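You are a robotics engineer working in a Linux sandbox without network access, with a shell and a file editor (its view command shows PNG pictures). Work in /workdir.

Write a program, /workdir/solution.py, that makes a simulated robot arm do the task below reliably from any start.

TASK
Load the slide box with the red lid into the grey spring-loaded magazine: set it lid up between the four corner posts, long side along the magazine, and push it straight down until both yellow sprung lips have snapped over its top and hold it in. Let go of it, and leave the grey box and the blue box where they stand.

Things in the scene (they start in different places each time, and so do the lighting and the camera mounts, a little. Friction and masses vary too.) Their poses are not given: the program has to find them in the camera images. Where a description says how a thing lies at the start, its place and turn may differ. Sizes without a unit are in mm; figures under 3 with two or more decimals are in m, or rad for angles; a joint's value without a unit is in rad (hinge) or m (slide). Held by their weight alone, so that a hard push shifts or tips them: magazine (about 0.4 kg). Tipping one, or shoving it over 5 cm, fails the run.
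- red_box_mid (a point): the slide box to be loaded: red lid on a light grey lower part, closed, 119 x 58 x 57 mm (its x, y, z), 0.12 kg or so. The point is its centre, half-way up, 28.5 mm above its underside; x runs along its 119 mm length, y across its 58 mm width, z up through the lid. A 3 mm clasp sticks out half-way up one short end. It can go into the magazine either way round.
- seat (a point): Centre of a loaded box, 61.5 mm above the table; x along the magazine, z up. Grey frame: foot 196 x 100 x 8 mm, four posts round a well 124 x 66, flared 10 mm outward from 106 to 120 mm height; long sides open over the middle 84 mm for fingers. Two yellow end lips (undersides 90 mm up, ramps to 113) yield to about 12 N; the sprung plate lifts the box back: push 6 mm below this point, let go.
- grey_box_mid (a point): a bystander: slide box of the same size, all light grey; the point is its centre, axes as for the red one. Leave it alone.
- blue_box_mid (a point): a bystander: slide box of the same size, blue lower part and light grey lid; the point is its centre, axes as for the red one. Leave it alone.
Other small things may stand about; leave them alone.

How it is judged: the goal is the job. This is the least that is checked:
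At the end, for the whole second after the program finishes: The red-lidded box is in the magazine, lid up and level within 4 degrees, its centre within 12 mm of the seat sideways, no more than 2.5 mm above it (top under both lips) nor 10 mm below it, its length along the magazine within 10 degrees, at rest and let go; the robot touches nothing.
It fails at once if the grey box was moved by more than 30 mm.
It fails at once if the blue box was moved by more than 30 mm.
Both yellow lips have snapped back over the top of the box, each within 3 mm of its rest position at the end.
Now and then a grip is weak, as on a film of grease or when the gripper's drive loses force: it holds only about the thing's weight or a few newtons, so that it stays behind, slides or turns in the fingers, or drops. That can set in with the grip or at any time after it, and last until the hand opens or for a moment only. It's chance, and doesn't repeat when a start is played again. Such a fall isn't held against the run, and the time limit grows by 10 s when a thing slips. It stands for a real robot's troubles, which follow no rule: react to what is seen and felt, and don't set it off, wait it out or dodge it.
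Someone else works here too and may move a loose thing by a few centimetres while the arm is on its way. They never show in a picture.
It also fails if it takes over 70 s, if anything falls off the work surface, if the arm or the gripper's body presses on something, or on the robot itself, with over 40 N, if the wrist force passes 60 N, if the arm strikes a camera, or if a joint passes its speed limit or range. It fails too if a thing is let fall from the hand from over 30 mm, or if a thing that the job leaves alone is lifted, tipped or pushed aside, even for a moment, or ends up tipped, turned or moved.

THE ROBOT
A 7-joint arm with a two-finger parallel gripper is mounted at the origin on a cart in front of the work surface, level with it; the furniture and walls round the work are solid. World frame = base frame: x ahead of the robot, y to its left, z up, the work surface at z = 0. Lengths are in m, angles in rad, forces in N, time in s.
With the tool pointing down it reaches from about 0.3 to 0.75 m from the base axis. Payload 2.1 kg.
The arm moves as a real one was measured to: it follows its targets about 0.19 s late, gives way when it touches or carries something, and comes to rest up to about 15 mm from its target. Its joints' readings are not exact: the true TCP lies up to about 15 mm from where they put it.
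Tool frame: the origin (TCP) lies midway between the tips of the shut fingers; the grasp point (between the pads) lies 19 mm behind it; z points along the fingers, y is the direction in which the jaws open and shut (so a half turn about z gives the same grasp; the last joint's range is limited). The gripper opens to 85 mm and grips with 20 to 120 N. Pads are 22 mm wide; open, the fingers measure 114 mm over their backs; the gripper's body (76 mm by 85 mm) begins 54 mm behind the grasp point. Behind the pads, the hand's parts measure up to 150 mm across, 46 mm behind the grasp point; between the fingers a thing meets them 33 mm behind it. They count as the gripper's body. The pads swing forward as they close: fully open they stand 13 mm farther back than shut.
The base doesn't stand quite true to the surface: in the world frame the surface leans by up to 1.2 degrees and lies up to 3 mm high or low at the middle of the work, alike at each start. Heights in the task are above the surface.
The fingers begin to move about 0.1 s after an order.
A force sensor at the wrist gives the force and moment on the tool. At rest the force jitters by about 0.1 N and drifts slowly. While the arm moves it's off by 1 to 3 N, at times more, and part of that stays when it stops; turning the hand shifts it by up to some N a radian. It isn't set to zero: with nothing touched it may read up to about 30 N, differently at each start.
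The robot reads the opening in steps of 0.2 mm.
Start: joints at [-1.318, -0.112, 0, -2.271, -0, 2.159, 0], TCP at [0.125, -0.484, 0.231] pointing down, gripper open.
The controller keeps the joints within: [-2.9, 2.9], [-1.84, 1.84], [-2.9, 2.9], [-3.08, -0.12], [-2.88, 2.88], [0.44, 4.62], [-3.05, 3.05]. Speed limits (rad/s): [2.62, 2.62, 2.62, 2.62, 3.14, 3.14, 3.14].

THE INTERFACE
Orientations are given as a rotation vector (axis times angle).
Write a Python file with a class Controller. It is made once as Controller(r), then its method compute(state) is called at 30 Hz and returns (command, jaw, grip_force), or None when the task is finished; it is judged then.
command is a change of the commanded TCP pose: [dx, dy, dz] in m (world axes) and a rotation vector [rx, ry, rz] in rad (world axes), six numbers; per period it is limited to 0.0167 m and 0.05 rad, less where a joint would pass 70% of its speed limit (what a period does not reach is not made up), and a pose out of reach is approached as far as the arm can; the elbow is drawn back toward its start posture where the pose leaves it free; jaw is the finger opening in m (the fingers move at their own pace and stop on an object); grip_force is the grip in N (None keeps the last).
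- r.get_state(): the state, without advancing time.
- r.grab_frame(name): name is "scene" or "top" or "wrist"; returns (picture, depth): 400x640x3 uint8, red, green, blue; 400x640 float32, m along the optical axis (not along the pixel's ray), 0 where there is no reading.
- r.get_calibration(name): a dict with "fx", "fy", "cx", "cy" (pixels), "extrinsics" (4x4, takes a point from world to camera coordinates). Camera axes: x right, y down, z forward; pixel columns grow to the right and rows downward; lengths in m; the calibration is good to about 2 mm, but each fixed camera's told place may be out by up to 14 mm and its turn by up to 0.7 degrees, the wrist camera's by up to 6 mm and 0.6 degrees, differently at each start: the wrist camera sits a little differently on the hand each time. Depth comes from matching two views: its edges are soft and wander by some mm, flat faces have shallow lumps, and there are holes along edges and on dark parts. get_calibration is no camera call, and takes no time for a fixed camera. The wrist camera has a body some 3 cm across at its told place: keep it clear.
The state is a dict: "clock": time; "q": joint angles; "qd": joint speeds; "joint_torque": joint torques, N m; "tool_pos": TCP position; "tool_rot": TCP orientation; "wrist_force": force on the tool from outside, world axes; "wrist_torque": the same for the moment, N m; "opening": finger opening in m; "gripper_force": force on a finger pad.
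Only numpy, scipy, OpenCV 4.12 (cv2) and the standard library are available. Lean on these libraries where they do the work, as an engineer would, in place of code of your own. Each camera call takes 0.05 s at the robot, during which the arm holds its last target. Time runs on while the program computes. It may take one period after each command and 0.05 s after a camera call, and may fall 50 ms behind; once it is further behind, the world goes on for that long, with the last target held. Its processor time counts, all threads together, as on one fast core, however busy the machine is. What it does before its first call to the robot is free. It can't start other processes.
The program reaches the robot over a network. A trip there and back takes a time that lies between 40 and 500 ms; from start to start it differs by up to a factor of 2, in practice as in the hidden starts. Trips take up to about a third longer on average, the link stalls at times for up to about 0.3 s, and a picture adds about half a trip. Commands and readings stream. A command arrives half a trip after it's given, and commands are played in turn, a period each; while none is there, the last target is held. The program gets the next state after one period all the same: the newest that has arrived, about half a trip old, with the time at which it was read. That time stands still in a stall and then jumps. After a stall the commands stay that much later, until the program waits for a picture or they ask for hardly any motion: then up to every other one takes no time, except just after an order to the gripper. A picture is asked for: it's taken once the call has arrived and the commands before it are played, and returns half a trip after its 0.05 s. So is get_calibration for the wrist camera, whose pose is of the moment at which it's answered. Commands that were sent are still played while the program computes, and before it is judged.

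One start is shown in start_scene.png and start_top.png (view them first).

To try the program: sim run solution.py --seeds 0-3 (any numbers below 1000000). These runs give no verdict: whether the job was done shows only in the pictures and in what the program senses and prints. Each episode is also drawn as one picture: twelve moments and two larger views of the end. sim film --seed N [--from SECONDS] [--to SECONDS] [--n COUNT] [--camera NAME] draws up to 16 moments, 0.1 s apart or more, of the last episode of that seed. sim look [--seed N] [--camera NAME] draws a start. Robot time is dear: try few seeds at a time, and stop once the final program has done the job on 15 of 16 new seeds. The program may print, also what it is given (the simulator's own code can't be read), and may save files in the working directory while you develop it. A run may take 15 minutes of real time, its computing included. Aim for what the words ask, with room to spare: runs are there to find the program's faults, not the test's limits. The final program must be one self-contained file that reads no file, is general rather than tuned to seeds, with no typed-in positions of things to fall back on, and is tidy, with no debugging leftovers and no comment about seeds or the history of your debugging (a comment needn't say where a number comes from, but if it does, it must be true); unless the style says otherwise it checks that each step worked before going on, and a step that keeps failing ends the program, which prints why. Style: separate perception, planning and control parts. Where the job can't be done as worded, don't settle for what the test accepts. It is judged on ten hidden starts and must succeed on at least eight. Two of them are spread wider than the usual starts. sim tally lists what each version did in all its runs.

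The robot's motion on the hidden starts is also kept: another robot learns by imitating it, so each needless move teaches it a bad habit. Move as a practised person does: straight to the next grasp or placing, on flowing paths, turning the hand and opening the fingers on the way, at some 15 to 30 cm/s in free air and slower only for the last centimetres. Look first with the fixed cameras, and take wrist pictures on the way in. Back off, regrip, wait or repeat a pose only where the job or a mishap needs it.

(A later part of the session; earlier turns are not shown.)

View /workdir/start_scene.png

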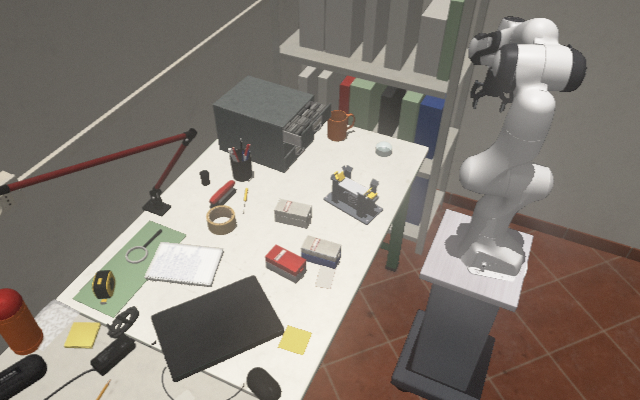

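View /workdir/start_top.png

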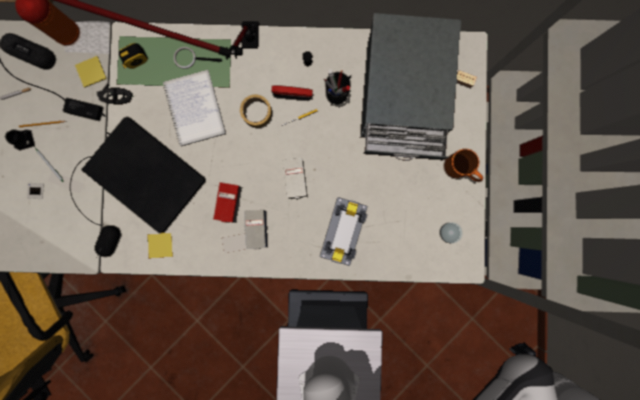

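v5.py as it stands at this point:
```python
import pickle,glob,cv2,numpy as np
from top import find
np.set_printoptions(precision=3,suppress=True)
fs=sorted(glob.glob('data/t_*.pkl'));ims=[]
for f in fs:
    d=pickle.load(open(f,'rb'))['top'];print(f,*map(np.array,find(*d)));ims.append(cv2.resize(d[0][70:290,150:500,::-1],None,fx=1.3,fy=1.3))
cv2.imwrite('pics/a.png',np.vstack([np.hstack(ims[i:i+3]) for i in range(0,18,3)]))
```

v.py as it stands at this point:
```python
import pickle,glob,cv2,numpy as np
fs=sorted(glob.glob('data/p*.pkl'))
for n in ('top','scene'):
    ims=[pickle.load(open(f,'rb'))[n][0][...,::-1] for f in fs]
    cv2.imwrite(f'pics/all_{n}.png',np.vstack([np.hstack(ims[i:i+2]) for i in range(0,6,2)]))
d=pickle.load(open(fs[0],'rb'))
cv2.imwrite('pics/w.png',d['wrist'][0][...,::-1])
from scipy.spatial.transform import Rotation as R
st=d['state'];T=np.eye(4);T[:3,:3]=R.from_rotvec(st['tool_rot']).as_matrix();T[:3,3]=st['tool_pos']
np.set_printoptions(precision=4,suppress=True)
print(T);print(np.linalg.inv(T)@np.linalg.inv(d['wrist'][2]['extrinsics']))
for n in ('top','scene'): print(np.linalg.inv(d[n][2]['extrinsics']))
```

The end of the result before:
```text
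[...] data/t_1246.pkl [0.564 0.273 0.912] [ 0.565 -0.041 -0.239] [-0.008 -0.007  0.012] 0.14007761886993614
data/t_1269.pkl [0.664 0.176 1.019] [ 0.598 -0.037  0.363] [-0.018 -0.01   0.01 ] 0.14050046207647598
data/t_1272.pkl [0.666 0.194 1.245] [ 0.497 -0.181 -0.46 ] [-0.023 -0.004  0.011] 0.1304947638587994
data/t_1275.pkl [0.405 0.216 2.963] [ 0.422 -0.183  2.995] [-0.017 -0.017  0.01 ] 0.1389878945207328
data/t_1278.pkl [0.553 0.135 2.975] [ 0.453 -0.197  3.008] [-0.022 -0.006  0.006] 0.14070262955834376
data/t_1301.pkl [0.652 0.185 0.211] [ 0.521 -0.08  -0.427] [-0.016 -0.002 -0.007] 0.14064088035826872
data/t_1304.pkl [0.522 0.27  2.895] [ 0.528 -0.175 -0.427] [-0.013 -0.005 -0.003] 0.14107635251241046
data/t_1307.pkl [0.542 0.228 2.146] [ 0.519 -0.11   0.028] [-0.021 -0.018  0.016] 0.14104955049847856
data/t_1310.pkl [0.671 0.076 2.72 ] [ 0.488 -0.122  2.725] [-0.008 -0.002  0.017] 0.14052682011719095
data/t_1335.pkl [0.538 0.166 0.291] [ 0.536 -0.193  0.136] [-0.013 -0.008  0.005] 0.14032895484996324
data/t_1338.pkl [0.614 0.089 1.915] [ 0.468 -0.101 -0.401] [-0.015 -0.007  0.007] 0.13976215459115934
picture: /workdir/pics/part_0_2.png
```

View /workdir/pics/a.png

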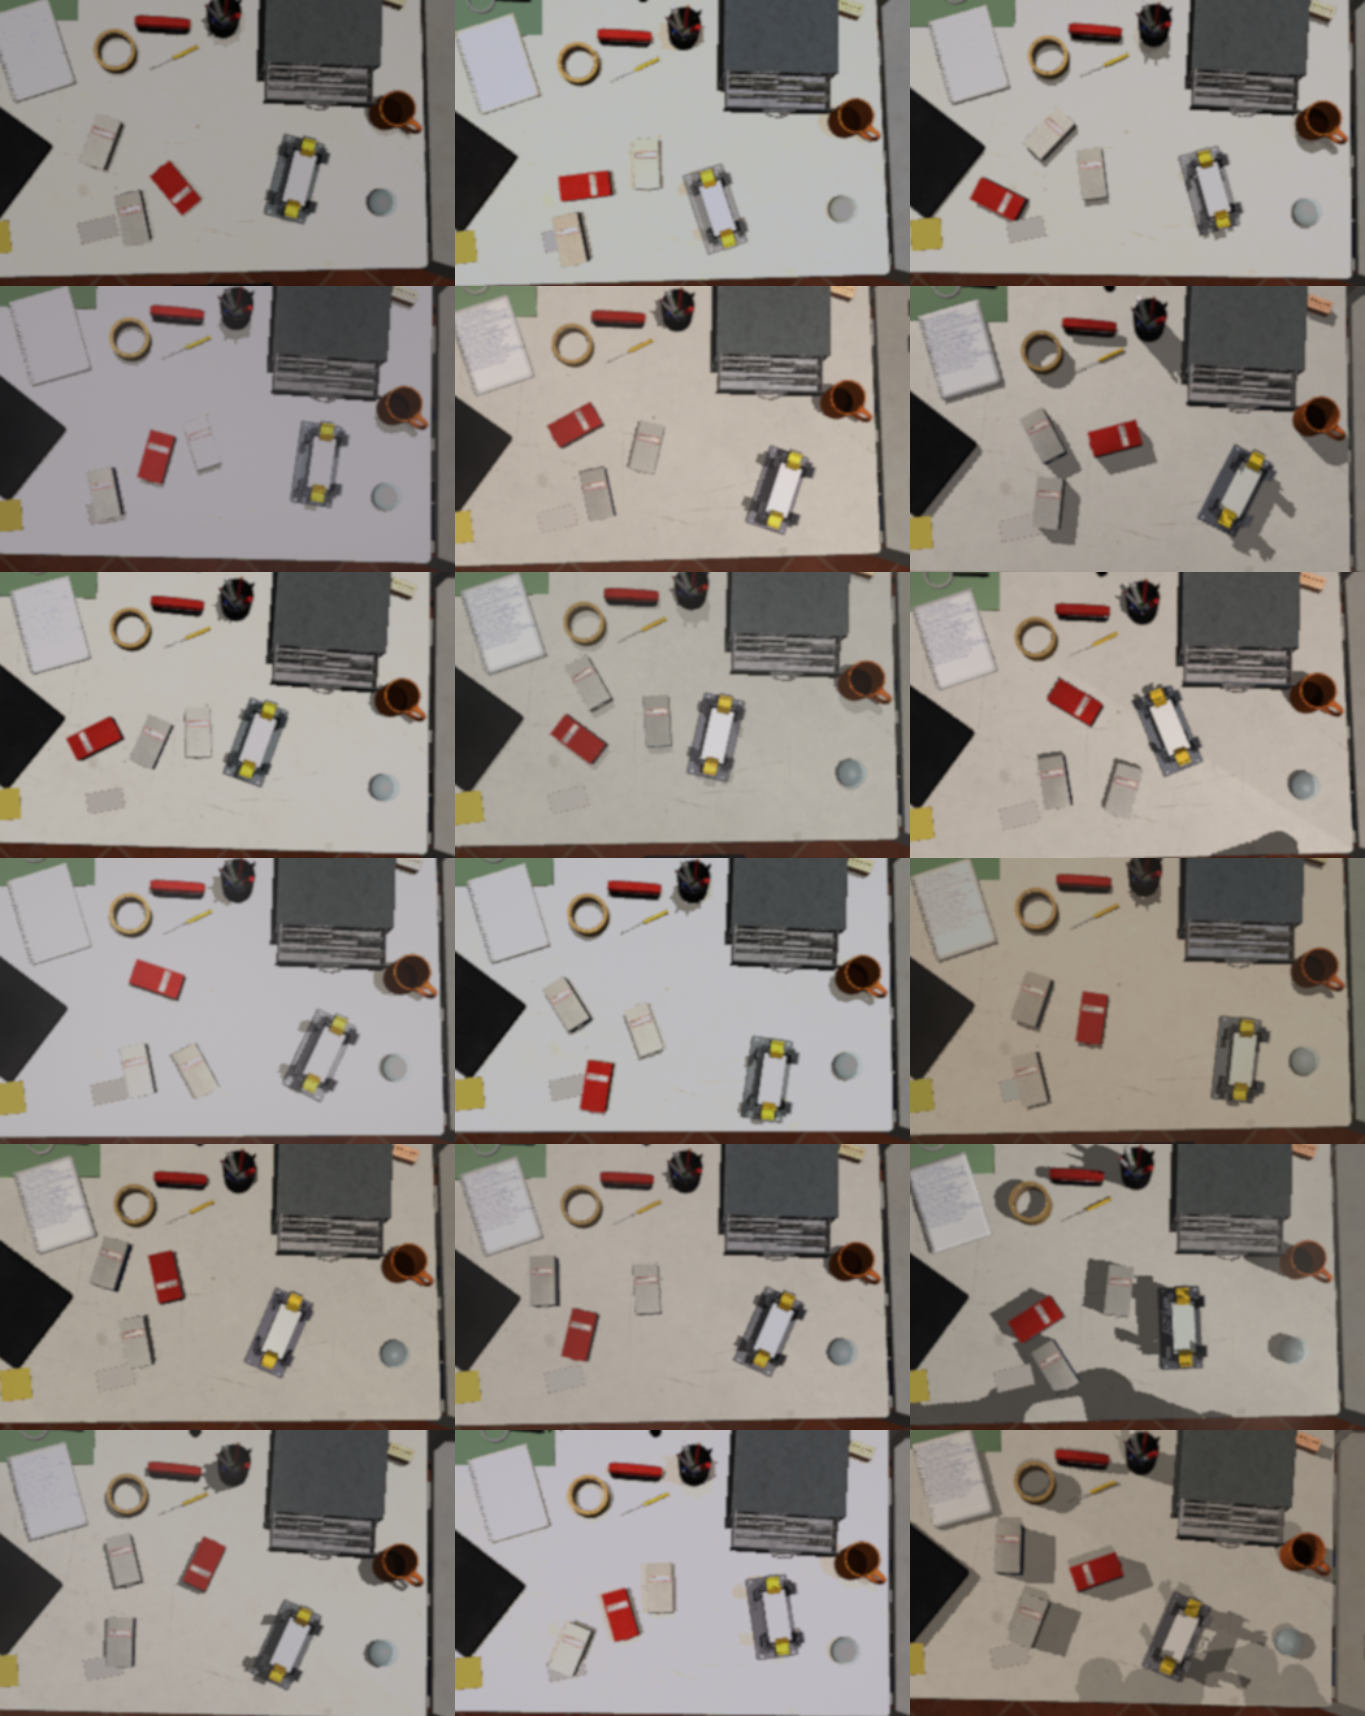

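```bash
cd /workdir; cat > solution.py <<'E'
"""Load the red-lidded slide box into the spring-loaded magazine.

The top camera gives the rough layout and a map of obstacles. One wrist picture above the
box fixes the grasp, one above the magazine shows the held box and the magazine together,
and a last one shows whether the lips have snapped over the lid.

Lengths are in m. A frame is a 4x4 matrix. A pose of the hand is the vector
[x, y, z, tilt about x, tilt about y, yaw], with the yaw not wrapped.
"""
from collections import deque
from itertools import product

import cv2
import numpy as np
from scipy import ndimage
from scipy.interpolate import BSpline
from scipy.optimize import least_squares
from scipy.signal import windows
from scipy.spatial.transform import Rotation

PERIOD = 1 / 30
UP = np.array([0.0, 0.0, 1.0])

BOX_LENGTH, BOX_WIDTH, BOX_HEIGHT = 0.119, 0.058, 0.057
POST_HEIGHT = 0.120
SEATED_LID = 0.090          # height of the lid under the lips
OVERTRAVEL = 0.006          # how far the box is pushed below its seat
LIP_SPACING = 0.140         # between the middles of the two yellow parts

FULL_OPENING = 0.085
GRIP_FORCE = 80.0
GRASP_DEPTH = 0.039         # of the TCP below the lid


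class Mishap(Exception):
    """A step did not work."""


# ------------------------------------------------------------------------------ geometry

def frame(origin=(0, 0, 0), rotation=np.eye(3)):
    matrix = np.eye(4)
    matrix[:3, :3], matrix[:3, 3] = rotation, origin
    return matrix


def flat_frame(x, y, yaw, z=0.0):
    return frame((x, y, z), Rotation.from_euler("z", yaw).as_matrix())


def apply(matrix, points):
    return points @ matrix[:3, :3].T + matrix[:3, 3]


def heading(matrix):
    return np.arctan2(matrix[1, 0], matrix[0, 0])


def tilt_to(normal):
    """The smallest rotation that takes the vertical to the normal."""
    axis = np.cross(UP, normal)
    sine = np.linalg.norm(axis)
    return Rotation.from_rotvec(axis * np.arctan2(sine, normal[2]) / max(sine, 1e-12))


def nearest_turn(yaw, near, period=np.pi):
    return yaw + period * np.round((near - yaw) / period)


def facing(matrix, yaw):
    """The frame or its half turn about z, whichever heads more like the yaw."""
    return matrix if np.cos(heading(matrix) - yaw) >= 0 else matrix @ flat_frame(0, 0, np.pi)


def pose_rotation(pose):
    tilt = Rotation.from_rotvec(pose[..., 3:] * [1, 1, 0])
    return tilt * Rotation.from_rotvec(pose[..., 3:] * UP) * Rotation.from_rotvec([np.pi, 0, 0])


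def pose_frame(pose):
    return frame(pose[:3], pose_rotation(pose).as_matrix())


def frame_pose(matrix, near_yaw):
    tilt = tilt_to(-matrix[:3, 2])
    yaw = heading(tilt.inv().as_matrix() @ matrix[:3, :3])
    return np.r_[matrix[:3, 3], tilt.as_rotvec()[:2], nearest_turn(yaw, near_yaw, 2 * np.pi)]


def tool_frame(state):
    return frame(state["tool_pos"], Rotation.from_rotvec(state["tool_rot"]).as_matrix())


def hand_over(matrix, height):
    """The frame of a hand that points down at the given frame from the given height."""
    return matrix @ frame((0, 0, height), np.diag([1.0, -1.0, -1.0]))


def moved(pose, shift):
    return pose + np.r_[shift, 0, 0, 0]


# ---------------------------------------------------------------------------- perception

def thin(points, count):
    return points[::max(1, len(points) // count)]


def fit_plane(points, tolerance):
    """A point on the dominant plane and its upward normal."""
    points = thin(points, 1500)
    a, b, c = points[np.random.default_rng(0).integers(len(points), size=(3, 80))]
    normals = np.cross(b - a, c - a)
    areas = np.linalg.norm(normals, axis=1)
    gaps = np.abs(points @ normals.T - np.sum(a * normals, axis=1))
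    inliers = gaps < tolerance * areas
    inliers = inliers[:, np.argmax(inliers.sum(axis=0))]
    for _ in range(3):
        centre = points[inliers].mean(axis=0)
        normal = np.linalg.eigh(np.cov(points[inliers].T))[1][:, 0]
        inliers = np.abs((points - centre) @ normal) < tolerance
    return centre, normal if normal[2] > 0 else -normal


def clusters(points, gap, least):
    """Index arrays of the groups of points that lie more than the gap apart in plan."""
    if len(points) < least:
        return []
    cells = tuple(((points[:, :2] - points[:, :2].min(axis=0)) / gap).astype(int).T)
    grid = np.zeros((cells[0].max() + 1, cells[1].max() + 1), bool)
    grid[cells] = True
    labels = ndimage.label(grid, np.ones((3, 3)))[0][cells]
    return [np.flatnonzero(labels == k) for k in np.flatnonzero(np.bincount(labels) >= least)]


class View:
    """A picture as coloured points in the frame of the work surface (z is the height)."""

    def __init__(self, picture, depth, lens, camera, noise):
        self.noise = noise
        rows, columns = np.indices(depth.shape, np.float32)
        known = depth > 0
        kernel = np.ones((3, 3), np.uint8)
        step = cv2.dilate(depth, kernel) - cv2.erode(np.where(known, depth, np.float32(9)), kernel)
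        known &= step < 3 * noise + 8 * depth / lens["fx"]      # drops the smear along edges
        rays = np.c_[(columns[known] - lens["cx"]) / lens["fx"],
                     (rows[known] - lens["cy"]) / lens["fy"], np.ones(known.sum())]
        self.in_camera = rays * depth[known][:, None]
        self.at_border = ~cv2.copyMakeBorder(
            np.ones(np.subtract(depth.shape, 8), np.uint8), 4, 4, 4, 4,
            cv2.BORDER_CONSTANT).astype(bool)[known]

        sample = apply(camera, thin(self.in_camera, 6000))
        low = sample[(np.abs(sample[:, 2]) < 0.04) & (sample[:, 0] > 0.25)]
        if len(low) < 100:
            raise Mishap("the work surface is not in the picture")
        centre, normal = fit_plane(low, noise)
        self.surface = frame(centre, tilt_to(normal).as_matrix()) @ frame(-centre * [1, 1, 0])
        self.camera = np.linalg.inv(self.surface) @ camera
        self.points = apply(self.camera, self.in_camera)

        hue, saturation, value = cv2.cvtColor(picture, cv2.COLOR_RGB2HSV)[known].T
        self.red = ((hue < 7) | (hue > 170)) & (saturation > 110) & (value > 35)
        self.yellow = (hue > 17) & (hue < 36) & (saturation > 100) & (value > 50)


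def find_lid(view, near=None, along=None):
    """The frame of the middle of the red lid's top, or None.

    Without a place to look near, the whole lid must be seen. With one, and with the
    direction of the lid's length, an end may be outside the picture.
    """
    chosen = view.red & (view.points[:, 2] > 0.015) & (view.points[:, 2] < 0.4)
    chosen &= np.hypot(*view.points[:, :2].T) < 0.85
    points, at_border = view.points[chosen], view.at_border[chosen]
    lids = []
    for group in clusters(points, 0.012, 150):
        centre, normal = fit_plane(points[group], view.noise)
        plane = frame(centre, tilt_to(normal).as_matrix())
        local = apply(np.linalg.inv(plane), points[group])
        on_lid = np.abs(local[:, 2]) < 1.5 * view.noise
        local, cut = local[on_lid], at_border[group][on_lid]
        _, size, angle = cv2.minAreaRect(local[:, :2].astype(np.float32))
        yaw = np.radians(angle) + (np.pi / 2 if size[0] < size[1] else 0)
        if along is not None and cut.any():
            yaw = nearest_turn(yaw, along, np.pi / 2)
        local = apply(flat_frame(0, 0, -yaw), local)
        low, high = np.percentile(local[:, :2], [0.3, 99.7], axis=0)
        (length, width), (x, y) = high - low, (low + high) / 2
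        if along is not None and cut.any() and 0.045 < length < BOX_LENGTH:
            x += np.sign(local[cut, 0].mean() - x) * (BOX_LENGTH - length) / 2
            length = BOX_LENGTH
        misfit = max(abs(length - BOX_LENGTH) / 2, abs(width - BOX_WIDTH))
        if misfit < 0.010 and normal[2] > 0.7:
            lid = plane @ flat_frame(0, 0, yaw) @ frame((x, y, 0))
            lids.append((misfit if near is None else np.linalg.norm(lid[:2, 3] - near[:2]), lid))
    return min(lids, key=lambda found: found[0])[1] if lids else None


def find_lips(view):
    """The magazine's rough frame from its two yellow lips, or None."""
    points = view.points[view.yellow & (np.abs(view.points[:, 2] - 0.1) < 0.025)]
    points = points[np.hypot(*points[:, :2].T) < 0.9]
    spots = [points[group, :2].mean(axis=0) for group in clusters(points, 0.01, 12)]
    pairs = [(abs(np.linalg.norm(a - b) - LIP_SPACING), a, b) for a, b in product(spots, spots)]
    misfit, a, b = min(pairs, key=lambda pair: pair[0], default=(1, None, None))
    return flat_frame(*(a + b) / 2, np.arctan2(*(a - b)[::-1])) if misfit < 0.022 else None


class MagazineModel:
    """The distance to the magazine's upper parts, as a grid over one of its quarters."""

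    CELL = 0.0005
    LOW, HIGH = np.array([0, 0, 0.080]), np.array([0.110, 0.060, 0.126])
    # Outlines in mm, each swept along the remaining axis: (that axis, its span, outline).
    PARTS = [
        (1, (0, 25), [(0, 86), (58, 86)]),                                      # plate
        (1, (0, 14), [(50.3, 90), (50.3, 92), (62, 113), (64, 114), (64, 92.5), (83, 92.5),
                      (83, 102), (88, 102), (88, 88), (93, 88), (93, 80)]),     # lip
        (1, (23.5, 39), [(62, 80), (62, 106), (72, 120), (73, 120.5), (75, 118)]),  # end flare
        (0, (42, 68), [(33, 80), (33, 106), (43, 120), (44, 120.5), (46, 118)]),    # side flare
    ]

    def __init__(self):
        empty = np.ones(np.round((self.HIGH - self.LOW) / self.CELL).astype(int) + 1, bool)
        for axis, span, outline in self.PARTS:
            line = np.vstack([np.linspace(a, b, 300) for a, b in zip(outline, outline[1:])])
            for offset in np.arange(span[0], span[1] + 0.1, 0.5):
                points = np.insert(line, axis, offset, axis=1) / 1000
                empty[tuple(np.round((points - self.LOW) / self.CELL).astype(int).T)] = False
        self.grid = (ndimage.distance_transform_edt(empty) * self.CELL).astype(np.float32)

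    def distance(self, points, places, order):
        """Distances of the points from the model at each place (x, y, yaw)."""
        x, y, yaw = places.T[:, :, None]
        dx, dy = points[:, 0] - x, points[:, 1] - y
        cos, sin = np.cos(yaw), np.sin(yaw)
        local = np.broadcast_arrays(np.abs(cos * dx + sin * dy), np.abs(cos * dy - sin * dx),
                                    points[:, 2] - self.LOW[2])
        return ndimage.map_coordinates(self.grid, np.divide(local, self.CELL), order=order,
                                       mode="nearest")

    def locate(self, view, guess, reach):
        """The magazine's frame, sought within reach of the guess, or None."""
        start = np.r_[guess[:2, 3], heading(guess)]
        points = view.points[~view.red & (np.abs(view.points[:, 2] - 0.103) < 0.02)]
        points = points[np.all(np.abs(apply(np.linalg.inv(guess), points)[:, :2])
                               < self.HIGH[:2] + reach, axis=1)]
        if len(points) < 800:
            return None
        shifts = np.arange(-reach, reach + 1e-6, 0.005)
        places = start + list(product(shifts, shifts, np.radians([-14, -7, 0, 7, 14])))
        misfit = np.minimum(self.distance(thin(points, 110), places, 0), 0.006).mean(axis=1)
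        points = thin(points, 1500)
        fits = [least_squares(lambda place: self.distance(points, place[None], 1)[0], place,
                              loss="cauchy", f_scale=0.001, x_scale=[0.001, 0.001, 0.02],
                              ftol=1e-4, max_nfev=25)
                for place in places[np.argsort(misfit)[:2]]]
        fit = min(fits, key=lambda result: result.cost)
        magazine = flat_frame(*fit.x)
        matched = apply(np.linalg.inv(magazine), points[fit.fun < 0.0015])
        x, y, z = matched.T
        on_lip = (np.abs(y) < 0.014) & (z > 0.095)
        on_posts = [(side * y > 0.022) & (z > 0.104) for side in (-1, 1)]
        self.report = (len(matched) / len(points), on_lip.sum(), [p.sum() for p in on_posts])
        if min(part.sum() for part in [on_lip, *on_posts]) < 30:
            return None
        return magazine


def camera_shift(view, mount):
    """How far the wrist camera sits from its told place, as the open fingers show it."""
    x, y, z = apply(mount, view.in_camera[view.in_camera[:, 2] < 0.16]).T
    near_tips = (np.abs(x) < 0.025) & (np.abs(y) < 0.07) & (z > -0.036) & (z < 0.002)
    seen = []
    for side in (-1, 1):
        finger = near_tips & (side * y > 0.02)
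        if finger.sum() < 400:
            return np.zeros(3)
        face = np.percentile(side * y[finger], 25)
        edge = finger & (side * y > face + 0.002) & (side * y < face + 0.007)
        if edge.sum() < 50:
            return np.zeros(3)
        seen.append([np.median(x[edge]), side * face, np.percentile(z[edge], 97)])
    return np.array([-0.011, 0.0, -0.013]) - np.mean(seen, axis=0)


def lips_hold(view, magazine, lid):
    """Whether the lid lies under both lips, and both have sprung back over it."""
    ends = apply(lid, np.array([[-BOX_LENGTH / 2, 0, 0], [BOX_LENGTH / 2, 0, 0]]))
    x, _, z = apply(np.linalg.inv(magazine), view.points[view.yellow]).T
    over_lid = (z > SEATED_LID + 0.004) & (z < POST_HEIGHT) & (np.abs(x) < 0.056)
    return (ends[:, 2].max() < SEATED_LID + 0.002
            and all(np.sum(over_lid & (side * x > 0.04)) > 30 for side in (-1, 1)))


class Perception:
    """Takes the pictures and keeps the wrist camera's calibration."""

    def __init__(self, robot):
        self.model = MagazineModel()
        self.robot = robot
        self.lens = robot.get_calibration("wrist")
        self.mount = np.linalg.inv(self.lens["extrinsics"] @ tool_frame(robot.get_state()))
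        self.mount_checked = False

    def from_above(self):
        lens = self.robot.get_calibration("top")
        return View(*self.robot.grab_frame("top"), lens, np.linalg.inv(lens["extrinsics"]), 0.005)

    def from_wrist(self):
        """A view from the resting hand, and the state that goes with it."""
        picture, depth = self.robot.grab_frame("wrist")
        state = self.robot.get_state()
        view = View(picture, depth, self.lens, tool_frame(state) @ self.mount, 0.0018)
        if not self.mount_checked:
            shift = np.clip(camera_shift(view, self.mount), -0.007, 0.007)
            self.mount[:3, 3] += shift
            view.surface[:3, 3] += tool_frame(state)[:3, :3] @ shift
            self.mount_checked = True
        return view, state


# ------------------------------------------------------------------------------ planning

# Upright cylinders round the hand and the held box: x, y, underside above the TCP, radius.
HAND = np.array([
    [0, 0.042, 0.005, 0.016], [0, -0.042, 0.005, 0.016],        # fingers
    [0, 0.052, 0.055, 0.024], [0, -0.052, 0.055, 0.024],        # knuckles
    [0, 0, 0.070, 0.044],                                       # body
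    [-0.071, 0.005, 0.120, 0.025],                              # camera
    [0, 0, 0.160, 0.055], [0.04, 0.04, 0.175, 0.035]])          # wrist
HAND_WITH_BOX = np.vstack([HAND, [[x, y, GRASP_DEPTH - BOX_HEIGHT, 0.02]
                                  for x, y in product((-0.044, 0, 0.044), (-0.014, 0.014))]])

FREE_SPEED, NEAR_SPEED, TURN_SPEED = 0.28, 0.09, 1.1


def timed(poses, speeds, blend=0.4):
    """One pose per period along a polyline, with its corners, start and end rounded."""
    poses = np.asarray(poses)
    steps = np.diff(poses, axis=0)
    durations = np.maximum(np.linalg.norm(steps[:, :3], axis=1) / speeds,
                           np.linalg.norm(steps[:, 3:], axis=1) / TURN_SPEED)
    times = np.r_[0, np.cumsum(durations + 1e-9)]
    window = windows.hann(2 * int(blend / PERIOD / 2) + 3)[1:-1]
    half = len(window) // 2
    ticks = np.arange(1 - half, np.ceil(times[-1] / PERIOD) + half + 1) * PERIOD
    samples = np.column_stack([np.interp(ticks, times, axis) for axis in poses.T])
    return ndimage.convolve1d(samples, window / window.sum(), axis=0, mode="nearest")


class Planner:
    """Chooses short, smooth paths that keep clear of what the top camera saw."""

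    CELL, LAYER = 0.005, 0.02
    CORNER, SHAPE, LAYERS = np.array([0.0, -0.8]), (220, 320), 22
    SIDE_MARGIN, TOP_MARGIN = 0.035, 0.015

    def __init__(self, view, lid):
        on_box = np.all(np.abs(apply(np.linalg.inv(lid), view.points)[:, :2])
                        < [BOX_LENGTH / 2 + 0.012, BOX_WIDTH / 2 + 0.012], axis=1)
        points = view.points[~on_box & (view.points[:, 0] > 0.25) & (view.points[:, 2] > 0.012)]
        cells = ((points[:, :2] - self.CORNER) / self.CELL).astype(int)
        inside = np.all((cells >= 0) & (cells < self.SHAPE), axis=1)
        heights = np.zeros(self.SHAPE)
        np.maximum.at(heights, tuple(cells[inside].T), points[inside, 2])
        self.room = self.CELL * np.array([
            cv2.distanceTransform(np.uint8(heights <= (k + 0.5) * self.LAYER), cv2.DIST_L2, 5)
            for k in range(self.LAYERS)]).clip(0, 30)

    def crowding(self, poses, body):
        """For each pose, by how much the body comes nearer to things than it should."""
        x, y, z, _, _, yaw = np.atleast_2d(poses).T[:, :, None]
        cos, sin = np.cos(yaw), np.sin(yaw)
        cells = [(z + body[:, 2] - self.TOP_MARGIN) / self.LAYER - 0.5,
                 (x + cos * body[:, 0] + sin * body[:, 1] - self.CORNER[0]) / self.CELL - 0.5,
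                 (y + sin * body[:, 0] - cos * body[:, 1] - self.CORNER[1]) / self.CELL - 0.5]
        room = ndimage.map_coordinates(self.room, cells, order=1, mode="nearest") - body[:, 3]
        return np.maximum(self.SIDE_MARGIN - room.min(axis=1), 0)

    @staticmethod
    def wrist_angle(pose):
        """The last joint's angle, near enough, with the hand pointing down."""
        return np.arctan2(pose[1], pose[0]) - pose[5]

    def turns(self, pose):
        """The half turns of a pose that the last joint can reach."""
        options = [pose + np.r_[0, 0, 0, 0, 0, k * np.pi] for k in range(-3, 4)]
        return [option for option in options if abs(self.wrist_angle(option)) < 2.6]

    def choose_turns(self, start, grasp, loaded):
        """Which way round to take the box and to load it."""
        def cost(pair):
            angles = [self.wrist_angle(pose) for pose in (start, *pair)]
            return (np.abs(np.diff(angles)) @ [0.6, 1.0] + 0.5 * abs(angles[2])
                    + 150 * self.crowding(pair, HAND[4:]).sum())
        return min(product(self.turns(grasp), self.turns(loaded)), key=cost)

    def viewpoint(self, pose, body):
        """The pose, raised as far as it takes to be clear of tall neighbours."""
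        options = np.array([moved(pose, UP * rise) for rise in np.arange(0, 0.101, 0.02)])
        return options[np.argmin(options[:, 2] + 10 * self.crowding(options, body))]

    def transit(self, start, goal, body, lift=0.0):
        """A flowing path that first rises by the lift and ends going gently down."""
        span = goal - start
        sideways = np.cross(UP, span[:3]) / max(np.linalg.norm(span[:2]), 0.25)
        settle = min(0.03, 0.15 * np.linalg.norm(span[:2]))
        along = np.linspace(0, 1, 60)
        best = None
        for bow, arch in product((0, -0.04, 0.04, -0.08, 0.08, -0.14, 0.14), (0, 0.03, 0.07, 0.12)):
            first, last = moved(start, UP * lift), moved(goal, UP * settle)
            middle = [moved(first + share * (last - first), bow * sideways + UP * arch)
                      for share in (0.25, 0.75)]
            corners = [start, moved(start, UP * lift * 0.6), first, *middle, last, goal]
            corners = np.array(corners if lift else corners[2:])
            knots = np.r_[0, 0, np.linspace(0, 1, len(corners) - 1), 1, 1]
            poses = BSpline(knots, corners, 2)(along)
            steps = np.linalg.norm(np.diff(poses[:, :3], axis=0), axis=1)
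            trouble = (self.crowding(poses, body)
                       + np.maximum(0.38 - np.hypot(poses[:, 0], poses[:, 1]), 0))[1:]
            cost = steps @ (1 + 150 * trouble)
            if best is None or cost < best[0]:
                best = cost, poses
        poses = best[1]
        to_go = np.linalg.norm(poses[1:, :3] - goal[:3], axis=1)
        return timed(poses, np.interp(to_go, [0, 0.06], [0.14, FREE_SPEED]), blend=0.5)

    @staticmethod
    def descent(start, goal, straight, speed=NEAR_SPEED):
        """Lines up with the goal on the way down and covers the last stretch along its axis."""
        back = -pose_frame(goal)[:3, 2]
        straight = min(straight, (start - goal)[:3] @ back)
        return timed([start, moved(goal, back * straight), goal], np.array([0.13, speed]))

    @staticmethod
    def grasp(view, lid):
        """Where along the box to grip, and how wide to open, to miss its neighbours."""
        x, y, z = apply(np.linalg.inv(lid), thin(view.points, 60000)).T
        beside = (np.abs(y) > BOX_WIDTH / 2 + 0.005) & (z > -GRASP_DEPTH - 0.003) & (z < 0.02)
        for shift in (0, 0.006, -0.006, 0.012, -0.012, 0):
            others = np.sort(np.abs(y[beside & (np.abs(x - shift) < 0.017)]))
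            opening = 2 * (others[8] - 0.021) if len(others) > 8 else FULL_OPENING
            if opening > 0.070:
                break
        return shift, float(np.clip(opening, 0.067, FULL_OPENING))


# ------------------------------------------------------------------------------- control

class Arm:
    """Streams poses to the arm and trims away the error that its joints' friction leaves."""

    TRIM_RATE = 1.8
    TRIM_LIMIT = np.array([0.015, 0.015, 0.015, 0.035, 0.035, 0.035])

    def __init__(self, state):
        self.state = state
        self.pose = frame_pose(tool_frame(state), 0.0)      # where the hand should be
        self.sent = self.pose.copy()                        # what the arm has been told
        self.trim = np.zeros(6)
        self.jaw = FULL_OPENING
        self.recent = deque([self.pose] * 30, maxlen=30)

    @property
    def measured(self):
        return frame_pose(tool_frame(self.state), self.pose[5])

    def rebase(self, state):
        """Go on from where the resting hand really is."""
        self.state = state
        self.pose = self.measured
        self.trim = self.sent - self.pose
        self.recent.extend([self.pose] * self.recent.maxlen)

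    def command(self, pose):
        self.pose = pose
        self.recent.append(pose)
        step = pose + self.trim - self.sent
        step /= max(1, np.linalg.norm(step[:3]) / 0.014, np.linalg.norm(step[3:]) / 0.045)
        turn = pose_rotation(self.sent + step) * pose_rotation(self.sent).inv()
        self.sent = self.sent + step
        return np.r_[step[:3], turn.as_rotvec()]

    def steer(self):
        """Trim the error across the path; that does not depend on the link's delay."""
        errors = np.array(self.recent)[:-12] - self.measured
        error = errors[np.argmin(np.linalg.norm(errors[:, :3], axis=1))]
        error[2] = 0
        self.trim = np.clip(self.trim + self.TRIM_RATE * PERIOD * error,
                            -self.TRIM_LIMIT, self.TRIM_LIMIT)

    def follow(self, path, watch=None, exact=False):
        for pose in path:
            if watch:
                watch()
            if exact:
                self.steer()
            else:
                self.trim *= 0.95
            yield self.command(pose)

    def hold(self, seconds, until=lambda: False):
        for _ in range(round(seconds / PERIOD)):
            if until():
                return
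            yield self.command(self.pose)


class Controller:
    """Runs the job as a coroutine that yields one command per period."""

    def __init__(self, robot):
        self.eyes = Perception(robot)
        self.arm = Arm(robot.get_state())
        self.planner = None
        self.job = self.run()

    def compute(self, state):
        self.arm.state = state
        command = next(self.job, None)
        return None if command is None else (command, self.arm.jaw, GRIP_FORCE)

    def look(self):
        yield from self.arm.hold(0.1)
        view, state = self.eyes.from_wrist()
        self.arm.rebase(state)
        return view

    def run(self):
        arm = self.arm
        view = self.eyes.from_above()
        lid, magazine = find_lid(view), find_lips(view)
        self.planner = planner = Planner(view, lid)
        grasp, loaded = planner.choose_turns(
            arm.pose, frame_pose(hand_over(lid, -GRASP_DEPTH), 0),
            frame_pose(hand_over(magazine, SEATED_LID - GRASP_DEPTH), 0))
        grasp[3:5] = 0
        above = planner.viewpoint(moved(grasp, UP * (GRASP_DEPTH + 0.065)), HAND)
        yield from arm.follow(planner.transit(arm.pose, above, HAND))
        view = yield from self.look()
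        lid2 = facing(find_lid(view, lid[:3, 3], grasp[5]), grasp[5])
        print('box top->wrist', (view.surface @ lid2)[:3, 3] - lid[:3, 3], heading(lid2) - grasp[5], 'mount', self.eyes.mount[:3, 3])
        shift, arm.jaw = planner.grasp(view, lid2)
        goal = frame_pose(hand_over(view.surface @ lid2 @ frame((shift, 0, 0)), -GRASP_DEPTH), grasp[5])
        yield from arm.follow(planner.descent(arm.pose, goal, GRASP_DEPTH + 0.03), exact=True)
        arm.jaw = 0
        yield from arm.hold(1.5, lambda: arm.state["gripper_force"] > 20)
        print('grasp err', arm.measured - goal, shift)
        above = planner.viewpoint(moved(loaded, UP * 0.14 + pose_frame(loaded)[:3, 0] * 0.008), HAND_WITH_BOX)
        yield from arm.follow(planner.transit(arm.pose, above, HAND_WITH_BOX, 0.10))
        view = yield from self.look()
        tool = np.linalg.inv(view.surface) @ tool_frame(arm.state)
        held = facing(find_lid(view, tool[:3, 3], arm.pose[5]), arm.pose[5])
        mag2 = facing(self.eyes.model.locate(view, magazine, 0.06), arm.pose[5])
        print('mag top->wrist', (view.surface @ mag2)[:3, 3] - magazine[:3, 3], heading(mag2) - loaded[5], self.eyes.model.report)
        print('in hand', (np.linalg.inv(tool) @ held)[:3].round(4))
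        goal = frame_pose(view.surface @ mag2 @ frame(UP * (SEATED_LID - OVERTRAVEL)) @ np.linalg.inv(held) @ tool, arm.pose[5])
        self.goal = goal
        back = -pose_frame(goal)[:3, 2]
        f0 = arm.state["wrist_force"]
        path = timed([arm.pose, moved(goal, back * 0.115), moved(goal, back * 0.08), moved(goal, back * -0.04)], np.array([0.1, 0.06, 0.02]))
        for c in arm.follow(path, exact=True):
            yield c
            if (arm.measured - goal)[:3] @ back < 0.002 or (arm.state["wrist_force"] - f0)[2] > 32:
                break
        yield from arm.hold(0.6)
        yield from self.look()
        arm.jaw = FULL_OPENING
        arm.trim *= 0
        yield from arm.hold(0.4)
        yield from arm.follow(timed([arm.pose, moved(arm.pose, back * 0.13)], 0.18))
        view = yield from self.look()
        mag3 = self.eyes.model.locate(view, mag2, 0.02)
        lid3 = find_lid(view, mag3[:3, 3], arm.pose[5])
        print('final', (np.linalg.inv(mag3) @ lid3)[:3].round(4), lips_hold(view, mag3, lid3), self.eyes.model.report, (view.surface @ mag3)[:3, 3])
E
cat > wrap.py <<'E'

# ---- development wrapper
import pickle as _pk, os as _os, time as _time, traceback as _tb
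np.set_printoptions(precision=4, suppress=True, linewidth=200)
_Base = Controller
class _Robot:
    def __init__(s, r): s.r = r; s.pics = []; s.cal = {}; s.n = 0
    def get_state(s): return s.r.get_state()
    def get_calibration(s, n): s.cal[n] = s.r.get_calibration(n); return s.cal[n]
    def grab_frame(s, n):
        a = s.r.get_state(); f = s.r.grab_frame(n); s.pics.append((n, f, a, s.r.get_state(), s.n)); return f
class Controller(_Base):
    def __init__(s, r):
        s.rr = _Robot(r); s.log = []; s.cpu = []
        super().__init__(s.rr); s.mount0 = s.eyes.mount.copy()
    def compute(s, st):
        t = _time.process_time()
        try: c = super().compute(st)
        except Exception: print(_tb.format_exc()); c = None
        t = _time.process_time() - t
        if t > .03: s.cpu.append((round(st['clock'], 1), round(t, 3)))
        s.rr.n += 1
        s.log.append((s.arm.state, s.arm.pose.copy(), s.arm.sent.copy(), s.arm.jaw, s.arm.measured))
        if c is None:
            fn = 'data/r_%d.pkl' % _os.getpid(); print(fn, 'cpu', s.cpu)
            _pk.dump(dict(log=s.log, pics=s.rr.pics, cal=s.rr.cal, mount=s.mount0, mount2=s.eyes.mount, goal=getattr(s, 'goal', None)), open(fn, 'wb'))
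        return c
E
cat > off.py <<'E'
import pickle,glob,time
from solution import *
np.set_printoptions(precision=4,suppress=True,linewidth=200)
for f in sorted(glob.glob('data/t_*.pkl')+glob.glob('data/p*.pkl')):
    im,d,c=pickle.load(open(f,'rb'))['top'];t=time.process_time()
    v=View(im,d,c,np.linalg.inv(c['extrinsics']),.005);lid,m=find_lid(v),find_lips(v);t1=time.process_time()
    P=Planner(v,lid);s=np.r_[.125,-.484,.23,0,0,-1.318]
    g,l=P.choose_turns(s,frame_pose(hand_over(lid,-GRASP_DEPTH),0),frame_pose(hand_over(m,.051),0));g[3:5]=0
    a=P.viewpoint(moved(g,UP*.104),HAND);p=P.transit(s,a,HAND);t2=time.process_time()
    b=P.viewpoint(moved(l,UP*.14),HAND_WITH_BOX);p2=P.transit(g,b,HAND_WITH_BOX,.1)
    print(f[5:11],lid[:3,3],'%.2f'%lid[2,2],m[:2,3],'q7 %.2f %.2f'%(P.wrist_angle(g),P.wrist_angle(l)),'z %.3f %.3f'%(a[2],b[2]),'T %.1f %.1f'%(len(p)/30,len(p2)/30),'zmax %.3f %.3f'%(p[:,2].max(),p2[:,2].max()),'crowd %.3f %.3f'%(P.crowding(p,HAND).max(),P.crowding(p2[p2[:,2]>.1],HAND_WITH_BOX).max()),'cpu %.2f %.2f'%(t1-t,t2-t1))
M=MagazineModel()
for f in glob.glob('data/e1*.pkl'):
    log,pics,info=pickle.load(open(f,'rb'));X=np.linalg.inv(info['cal']['extrinsics']@tool_frame(info['st']))
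    for j,(n,(im,d),a,b,k) in enumerate(pics[:6]):
        for mask in ((0,1) if j<3 else (0,)):
            d=d.copy()
            if mask: d[130:,150:500]=0
            t=time.process_time();v=View(im,d,info['cal'],tool_frame(b)@X,.0018);t1=time.process_time()
            if j<3: m=M.locate(v,flat_frame(*info['mag']),.06); print(j,mask,m is not None and ((v.surface@m)[:3,3],heading(m)),M.report,camera_shift(v,X),t1-t,time.process_time()-t1)
            else: l=find_lid(v,np.array(info['box']),info['box'][2]); print(j,(v.surface@l)[:3,3],heading(l),camera_shift(v,X),P.grasp(v,l),time.process_time()-t1)
E
OMP_NUM_THREADS=1 OPENBLAS_NUM_THREADS=1 python3 off.py
```

```text
p0_888 [0.705  0.033  0.0575] 1.00 [ 0.4471 -0.2738] q7 1.63 2.50 z 0.123 0.191 T 3.4 2.5 zmax 0.230 0.222 crowd 0.000 0.004 cpu 0.07 0.06
p1_890 [0.4336 0.3637 0.0566] 1.00 [ 0.5537 -0.0668] q7 0.82 -0.58 z 0.122 0.191 T 4.1 2.6 zmax 0.230 0.209 crowd 0.000 0.000 cpu 0.05 0.05
p2_886 [0.5488 0.3307 0.0558] 1.00 [ 0.5226 -0.067 ] q7 -0.73 0.36 z 0.121 0.191 T 4.0 2.5 zmax 0.230 0.208 crowd 0.000 0.000 cpu 0.05 0.05
p3_889 [0.6773 0.1864 0.0556] 1.00 [ 0.5055 -0.1325] q7 0.25 0.16 z 0.121 0.191 T 3.7 2.3 zmax 0.230 0.208 crowd 0.000 0.000 cpu 0.04 0.06
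p4_922 [0.5608 0.2733 0.0572] 1.00 [ 0.5327 -0.1335] q7 -0.02 0.19 z 0.122 0.191 T 3.8 2.5 zmax 0.230 0.209 crowd 0.000 0.000 cpu 0.04 0.06
p5_925 [0.6624 0.1688 0.0556] 1.00 [ 0.5162 -0.1782] q7 0.86 -0.10 z 0.121 0.191 T 3.7 2.4 zmax 0.230 0.208 crowd 0.000 0.000 cpu 0.05 0.06
t_1205 [0.5068 0.1165 0.0572] 1.00 [ 0.5248 -0.1593] q7 -0.45 -0.02 z 0.122 0.191 T 3.2 2.0 zmax 0.230 0.207 crowd 0.000 0.000 cpu 0.05 0.05
t_1206 [0.5314 0.2291 0.0559] 1.00 [ 0.47   -0.0685] q7 -1.25 -0.45 z 0.121 0.191 T 3.6 2.2 zmax 0.230 0.207 crowd 0.000 0.000 cpu 0.03 0.05
t_1207 [0.4978 0.3641 0.0562] 1.00 [ 0.5221 -0.1279] q7 -0.49 -0.52 z 0.121 0.191 T 4.0 2.7 zmax 0.230 0.209 crowd 0.000 0.000 cpu 0.05 0.06
t_1208 [0.539  0.1731 0.0556] 1.00 [ 0.5336 -0.2029] q7 0.54 -0.25 z 0.121 0.191 T 3.4 2.4 zmax 0.230 0.208 crowd 0.000 0.000 cpu 0.05 0.05
t_1237 [0.6278 0.2515 0.0558] 1.00 [ 0.4619 -0.2203] q7 1.46 -0.08 z 0.121 0.191 T 3.8 2.8 zmax 0.230 0.209 crowd 0.000 0.000 cpu 0.05 0.06
t_1240 [0.5998 0.0763 0.0576] 1.00 [ 0.4854 -0.2044] q7 1.43 0.07 z 0.123 0.191 T 3.3 2.1 zmax 0.230 0.207 crowd 0.000 0.000 cpu 0.04 0.06
t_1243 [0.5599 0.3335 0.0561] 1.00 [ 0.5612 -0.0448] q7 1.61 0.27 z 0.121 0.191 T 4.0 2.4 zmax 0.230 0.208 crowd 0.000 0.000 cpu 0.05 0.04
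t_1246 [0.5636 0.2732 0.0569] 1.00 [ 0.5642 -0.0414] q7 -0.46 0.17 z 0.122 0.191 T 3.8 2.1 zmax 0.230 0.207 crowd 0.000 0.000 cpu 0.03 0.05
t_1269 [0.6615 0.1751 0.0558] 1.00 [ 0.5957 -0.0385] q7 -0.76 -0.43 z 0.121 0.231 T 3.7 1.9 zmax 0.230 0.243 crowd 0.000 0.000 cpu 0.04 0.05
t_1272 [0.6656 0.1926 0.0552] 1.00 [ 0.4914 -0.1795] q7 -0.96 0.10 z 0.120 0.191 T 3.7 2.5 zmax 0.230 0.208 crowd 0.000 0.000 cpu 0.03 0.05
t_1275 [0.4056 0.215  0.0563] 1.00 [ 0.4206 -0.1837] q7 0.65 -0.26 z 0.121 0.191 T 3.6 2.4 zmax 0.230 0.208 crowd 0.000 0.000 cpu 0.05 0.06
t_1278 [0.5522 0.1355 0.0562] 1.00 [ 0.4522 -0.1971] q7 0.43 -0.28 z 0.121 0.191 T 3.4 2.3 zmax 0.230 0.208 crowd 0.000 0.000 cpu 0.08 0.08
t_1301 [0.6511 0.1858 0.0564] 1.00 [ 0.5199 -0.0794] q7 0.06 0.28 z 0.121 0.191 T 3.7 2.1 zmax 0.230 0.207 crowd 0.000 0.000 cpu 0.09 0.09
t_1304 [0.5216 0.2695 0.0569] 1.00 [ 0.5259 -0.1753] q7 0.72 0.10 z 0.122 0.191 T 3.8 2.6 zmax 0.230 0.209 crowd 0.000 0.000 cpu 0.07 0.09
t_1307 [0.5417 0.2255 0.0564] 1.00 [ 0.5159 -0.1113] q7 1.39 -0.24 z 0.121 0.191 T 3.6 2.2 zmax 0.230 0.208 crowd 0.000 0.000 cpu 0.08 0.09
t_1310 [0.6701 0.077  0.0552] 1.00 [ 0.4869 -0.1213] q7 0.53 0.17 z 0.120 0.191 T 3.4 2.0 zmax 0.230 0.206 crowd 0.000 0.000 cpu 0.07 0.09
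t_1335 [0.5376 0.1656 0.057 ] 1.00 [ 0.5351 -0.1929] q7 0.01 -0.49 z 0.122 0.191 T 3.4 2.3 zmax 0.230 0.208 crowd 0.000 0.000 cpu 0.07 0.08
t_1338 [0.6125 0.0896 0.0569] 1.00 [ 0.4661 -0.1013] q7 1.37 0.19 z 0.122 0.191 T 3.3 1.9 zmax 0.230 0.206 crowd 0.000 0.000 cpu 0.07 0.08
0 0 (array([ 0.5871, -0.0851,  0.0005]), np.float64(-2.6409825527029325)) (0.963125, np.int64(195), [np.int64(162), np.int64(211)]) [-0.0015 -0.0041  0.0053] 0.025285103999999947 0.1262979780000002
0 1 (array([ 0.5869, -0.0852,  0.0005]), np.float64(-2.6408555464922485)) (0.9449045732805186, np.int64(418), [np.int64(372), np.int64(167)]) [0. 0. 0.] 0.02071848500000062 0.1219997949999998
1 0 (array([ 0.5773, -0.098 ,  0.0034]), np.float64(-2.6746767739355595)) (0.9667731629392972, np.int64(200), [np.int64(156), np.int64(184)]) [-0.0015 -0.0041  0.0054] 0.027255033000000317 0.09686974600000031
1 1 (array([ 0.5773, -0.0984,  0.0034]), np.float64(-2.679777785287632)) (0.967391304347826, np.int64(432), [np.int64(326), np.int64(368)]) [0. 0. 0.] 0.017666160999999292 0.15815814100000036
2 0 (array([ 0.5766, -0.0962,  0.0033]), np.float64(-2.6743442308447736)) (0.9735994848679974, np.int64(187), [np.int64(189), np.int64(166)]) [-0.0014 -0.0041  0.0054] 0.03175235700000023 0.13097391400000014
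2 1 (array([ 0.5764, -0.0963,  0.0033]), np.float64(-2.6750986815197204)) (0.9655388471177945, np.int64(269), [np.int64(259), np.int64(427)]) [0. 0. 0.] 0.01773031799999991 0.1095645919999999
3 [0.4502 0.355  0.0568] 2.9975378806704316 [-0.0015 -0.0042  0.0053] (0, 0.085) 0.025391536999999964
4 [0.454  0.3422 0.0584] 3.019940986238933 [-0.0015 -0.0041  0.0053] (0, 0.085) 0.025002358000000058
5 [0.4523 0.3433 0.0584] 3.0147920934256573 [-0.0015 -0.0041  0.0051] (0, 0.085) 0.027682964000000254
0 0 (array([ 0.5111, -0.1393,  0.0012]), np.float64(-0.3824546299812203)) (0.9582814445828145, np.int64(189), [np.int64(201), np.int64(196)]) [-0.0035  0.0005  0.0044] 0.030826035000000473 0.1331638110000002
0 1 (array([ 0.5111, -0.1389,  0.0012]), np.float64(-0.37723408888406895)) (0.9690866510538642, np.int64(403), [np.int64(344), np.int64(426)]) [0. 0. 0.] 0.018912677999999516 0.10127250200000049
1 0 (array([ 0.5052, -0.1476,  0.0033]), np.float64(-0.3962433178071127)) (0.9721502590673575, np.int64(189), [np.int64(183), np.int64(185)]) [-0.0034  0.0005  0.0045] 0.031323420000000546 0.14416772199999972
1 1 (array([ 0.505 , -0.1477,  0.0033]), np.float64(-0.3975308662488816)) (0.9663915094339622, np.int64(378), [np.int64(301), np.int64(328)]) [0. 0. 0.] 0.02234221099999978 0.1378684090000002
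2 0 (array([ 0.5051, -0.1463,  0.0031]), np.float64(-0.3953788637566794)) (0.9738903394255874, np.int64(182), [np.int64(206), np.int64(198)]) [-0.0034  0.0005  0.0046] 0.031959278000000424 0.1463175080000001
2 1 (array([ 0.5049, -0.1462,  0.0031]), np.float64(-0.3956919851132021)) (0.9729425028184893, np.int64(368), [np.int64(349), np.int64(355)]) [0. 0. 0.] 0.018045662999999657 0.09200931700000048
3 [0.7023 0.1769 0.0547] 0.07806800890120721 [-0.0035  0.0005  0.0044] (0, 0.085) 0.01960630000000041
4 [0.6963 0.1678 0.056 ] 0.07334381083444842 [-0.0035  0.0005  0.0044] (0, 0.085) 0.02432372399999938
5 [0.6948 0.1696 0.0558] 0.05904624335584211 [-0.0035  0.0005  0.0045] (0, 0.085) 0.030192974000000206
```

```bash
cd /workdir; sed -i 's/np.array(\[-0.011, 0.0, -0.013\])/np.array([-0.011, 0.0, -0.017])/' solution.py; cat solution.py wrap.py > dev.py; sim run dev.py --seeds 3-6
```

```text
seed 3: ran (21.07 s, 0.17 s of it while the program computed)
  peaks (forces smoothed over 0.04 s; joint_speed as a share of its limit): {'wrist_N': 13.64, 'joint_speed': 0.36}; upsets: ['red_box was moved 25 mm at 3.3 s']
  printed:
    box top->wrist [ 0.0005  0.0231 -0.0012] 0.022278833460535497 mount [-0.0697  0.0053 -0.138 ]
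    grasp err [ 0.0019 -0.002   0.0049  0.0035 -0.003  -0.0129] 0
    mag top->wrist [0.0038 0.0016 0.0028] 0.010248947718417334 (0.9732590529247911, np.int64(337), [np.int64(358), np.int64(348)])
    in hand [[ 0.9999 -0.0071 -0.0086  0.0105]
     [-0.0071 -1.      0.0018 -0.0003]
     [-0.0086 -0.0017 -1.     -0.0358]]
    final [[ 1.      0.0041 -0.0002 -0.0015]
     [-0.0041  1.     -0.0005 -0.0021]
     [ 0.0002  0.0005  1.      0.0895]] True (0.8688733290897518, np.int64(320), [np.int64(335), np.int64(326)]) [ 0.4508 -0.2747  0.0061]
    data/r_1415.pkl cpu [(0.1, 0.107), (4.1, 0.074), (9.3, 0.221), (17.0, 0.036), (19.1, 0.11)]
seed 4: ran (12.35 s, 0.15 s of it while the program computed)
  peaks (forces smoothed over 0.04 s; joint_speed as a share of its limit): {'wrist_N': 12.41, 'joint_speed': 0.22}
  printed:
    box top->wrist [ 0.0217 -0.0098 -0.0013] 0.03424151078604687 mount [-0.0689  0.0052 -0.1443]
    grasp err [ 0.0023  0.0018  0.0051 -0.0065 -0.0074  0.0048] 0
    Traceback (most recent call last):
      File "/workdir/dev.py", line 595, in compute
        try: c = super().compute(st)
                 ~~~~~~~~~~~~~~~^^^^
      File "/workdir/dev.py", line 522, in compute
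        command = next(self.job, None)
      File "/workdir/dev.py", line 555, in run
        held = facing(find_lid(view, tool[:3, 3], arm.pose[5]), arm.pose[5])
      File "/workdir/dev.py", line 72, in facing
        return matrix if np.cos(heading(matrix) - yaw) >= 0 else matrix @ flat_frame(0, 0, np.pi)
                                ~~~~~~~^^^^^^^^
      File "/workdir/dev.py", line 56, in heading
        return np.arctan2(matrix[1, 0], matrix[0, 0])
                          ~~~~~~^^^^^^
    TypeError: 'NoneType' object is not subscriptable
    
    data/r_1417.pkl cpu [(0.2, 0.105), (4.7, 0.162), (10.3, 0.064)]
seed 5: ran (11.66 s)
  peaks (forces smoothed over 0.04 s; joint_speed as a share of its limit): {'wrist_N': 12.72, 'joint_speed': 0.29}
  printed:
    box top->wrist [ 0.0132 -0.0052 -0.0001] 0.0187197489621862 mount [-0.066   0.0065 -0.1421]
    grasp err [-0.0005  0.0013  0.0044  0.0067  0.0071  0.0004] 0
    Traceback (most recent call last):
      File "/workdir/dev.py", line 595, in compute
        try: c = super().compute(st)
                 ~~~~~~~~~~~~~~~^^^^
      File "/workdir/dev.py", line 522, in compute
        command = next(self.job, None)
      File "/workdir/dev.py", line 555, in run
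        held = facing(find_lid(view, tool[:3, 3], arm.pose[5]), arm.pose[5])
      File "/workdir/dev.py", line 72, in facing
        return matrix if np.cos(heading(matrix) - yaw) >= 0 else matrix @ flat_frame(0, 0, np.pi)
                                ~~~~~~~^^^^^^^^
      File "/workdir/dev.py", line 56, in heading
        return np.arctan2(matrix[1, 0], matrix[0, 0])
                          ~~~~~~^^^^^^
    TypeError: 'NoneType' object is not subscriptable
    
    data/r_1420.pkl cpu [(0.2, 0.099), (4.5, 0.082), (9.6, 0.061)]
seed 6: ran (20.62 s, 0.15 s of it while the program computed)
  peaks (forces smoothed over 0.04 s; joint_speed as a share of its limit): {'wrist_N': 14.67, 'joint_speed': 0.22}
  printed:
    box top->wrist [ 0.0132  0.0021 -0.0002] -0.0013473522319713271 mount [-0.0705  0.007  -0.1364]
    grasp err [ 0.002   0.0005  0.0037 -0.0022  0.0007  0.0021] 0
    mag top->wrist [ 0.0066 -0.0075  0.002 ] 0.007015266631100497 (0.9547340626178801, np.int64(530), [np.int64(321), np.int64(244)])
    in hand [[ 0.9999  0.0108 -0.0009 -0.0034]
     [ 0.0109 -0.9999  0.0077 -0.    ]
     [-0.0008 -0.0077 -1.     -0.0376]]
    final [[-1.     -0.0045 -0.      0.0007]
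     [ 0.0045 -1.      0.0009 -0.0031]
     [-0.      0.0009  1.      0.0897]] True (0.8780012978585334, np.int64(319), [np.int64(329), np.int64(339)]) [ 0.5392 -0.2093  0.0036]
    data/r_1423.pkl cpu [(0.1, 0.082), (4.0, 0.087), (9.0, 0.185), (16.7, 0.034), (18.7, 0.095)]
seed 3 drawn, picture: /workdir/pics/film_30_3.png
seed 4 drawn, picture: /workdir/pics/film_30_4.png
seed 5 drawn, picture: /workdir/pics/film_30_5.png
seed 6 drawn, picture: /workdir/pics/film_30_6.png
4 run
```

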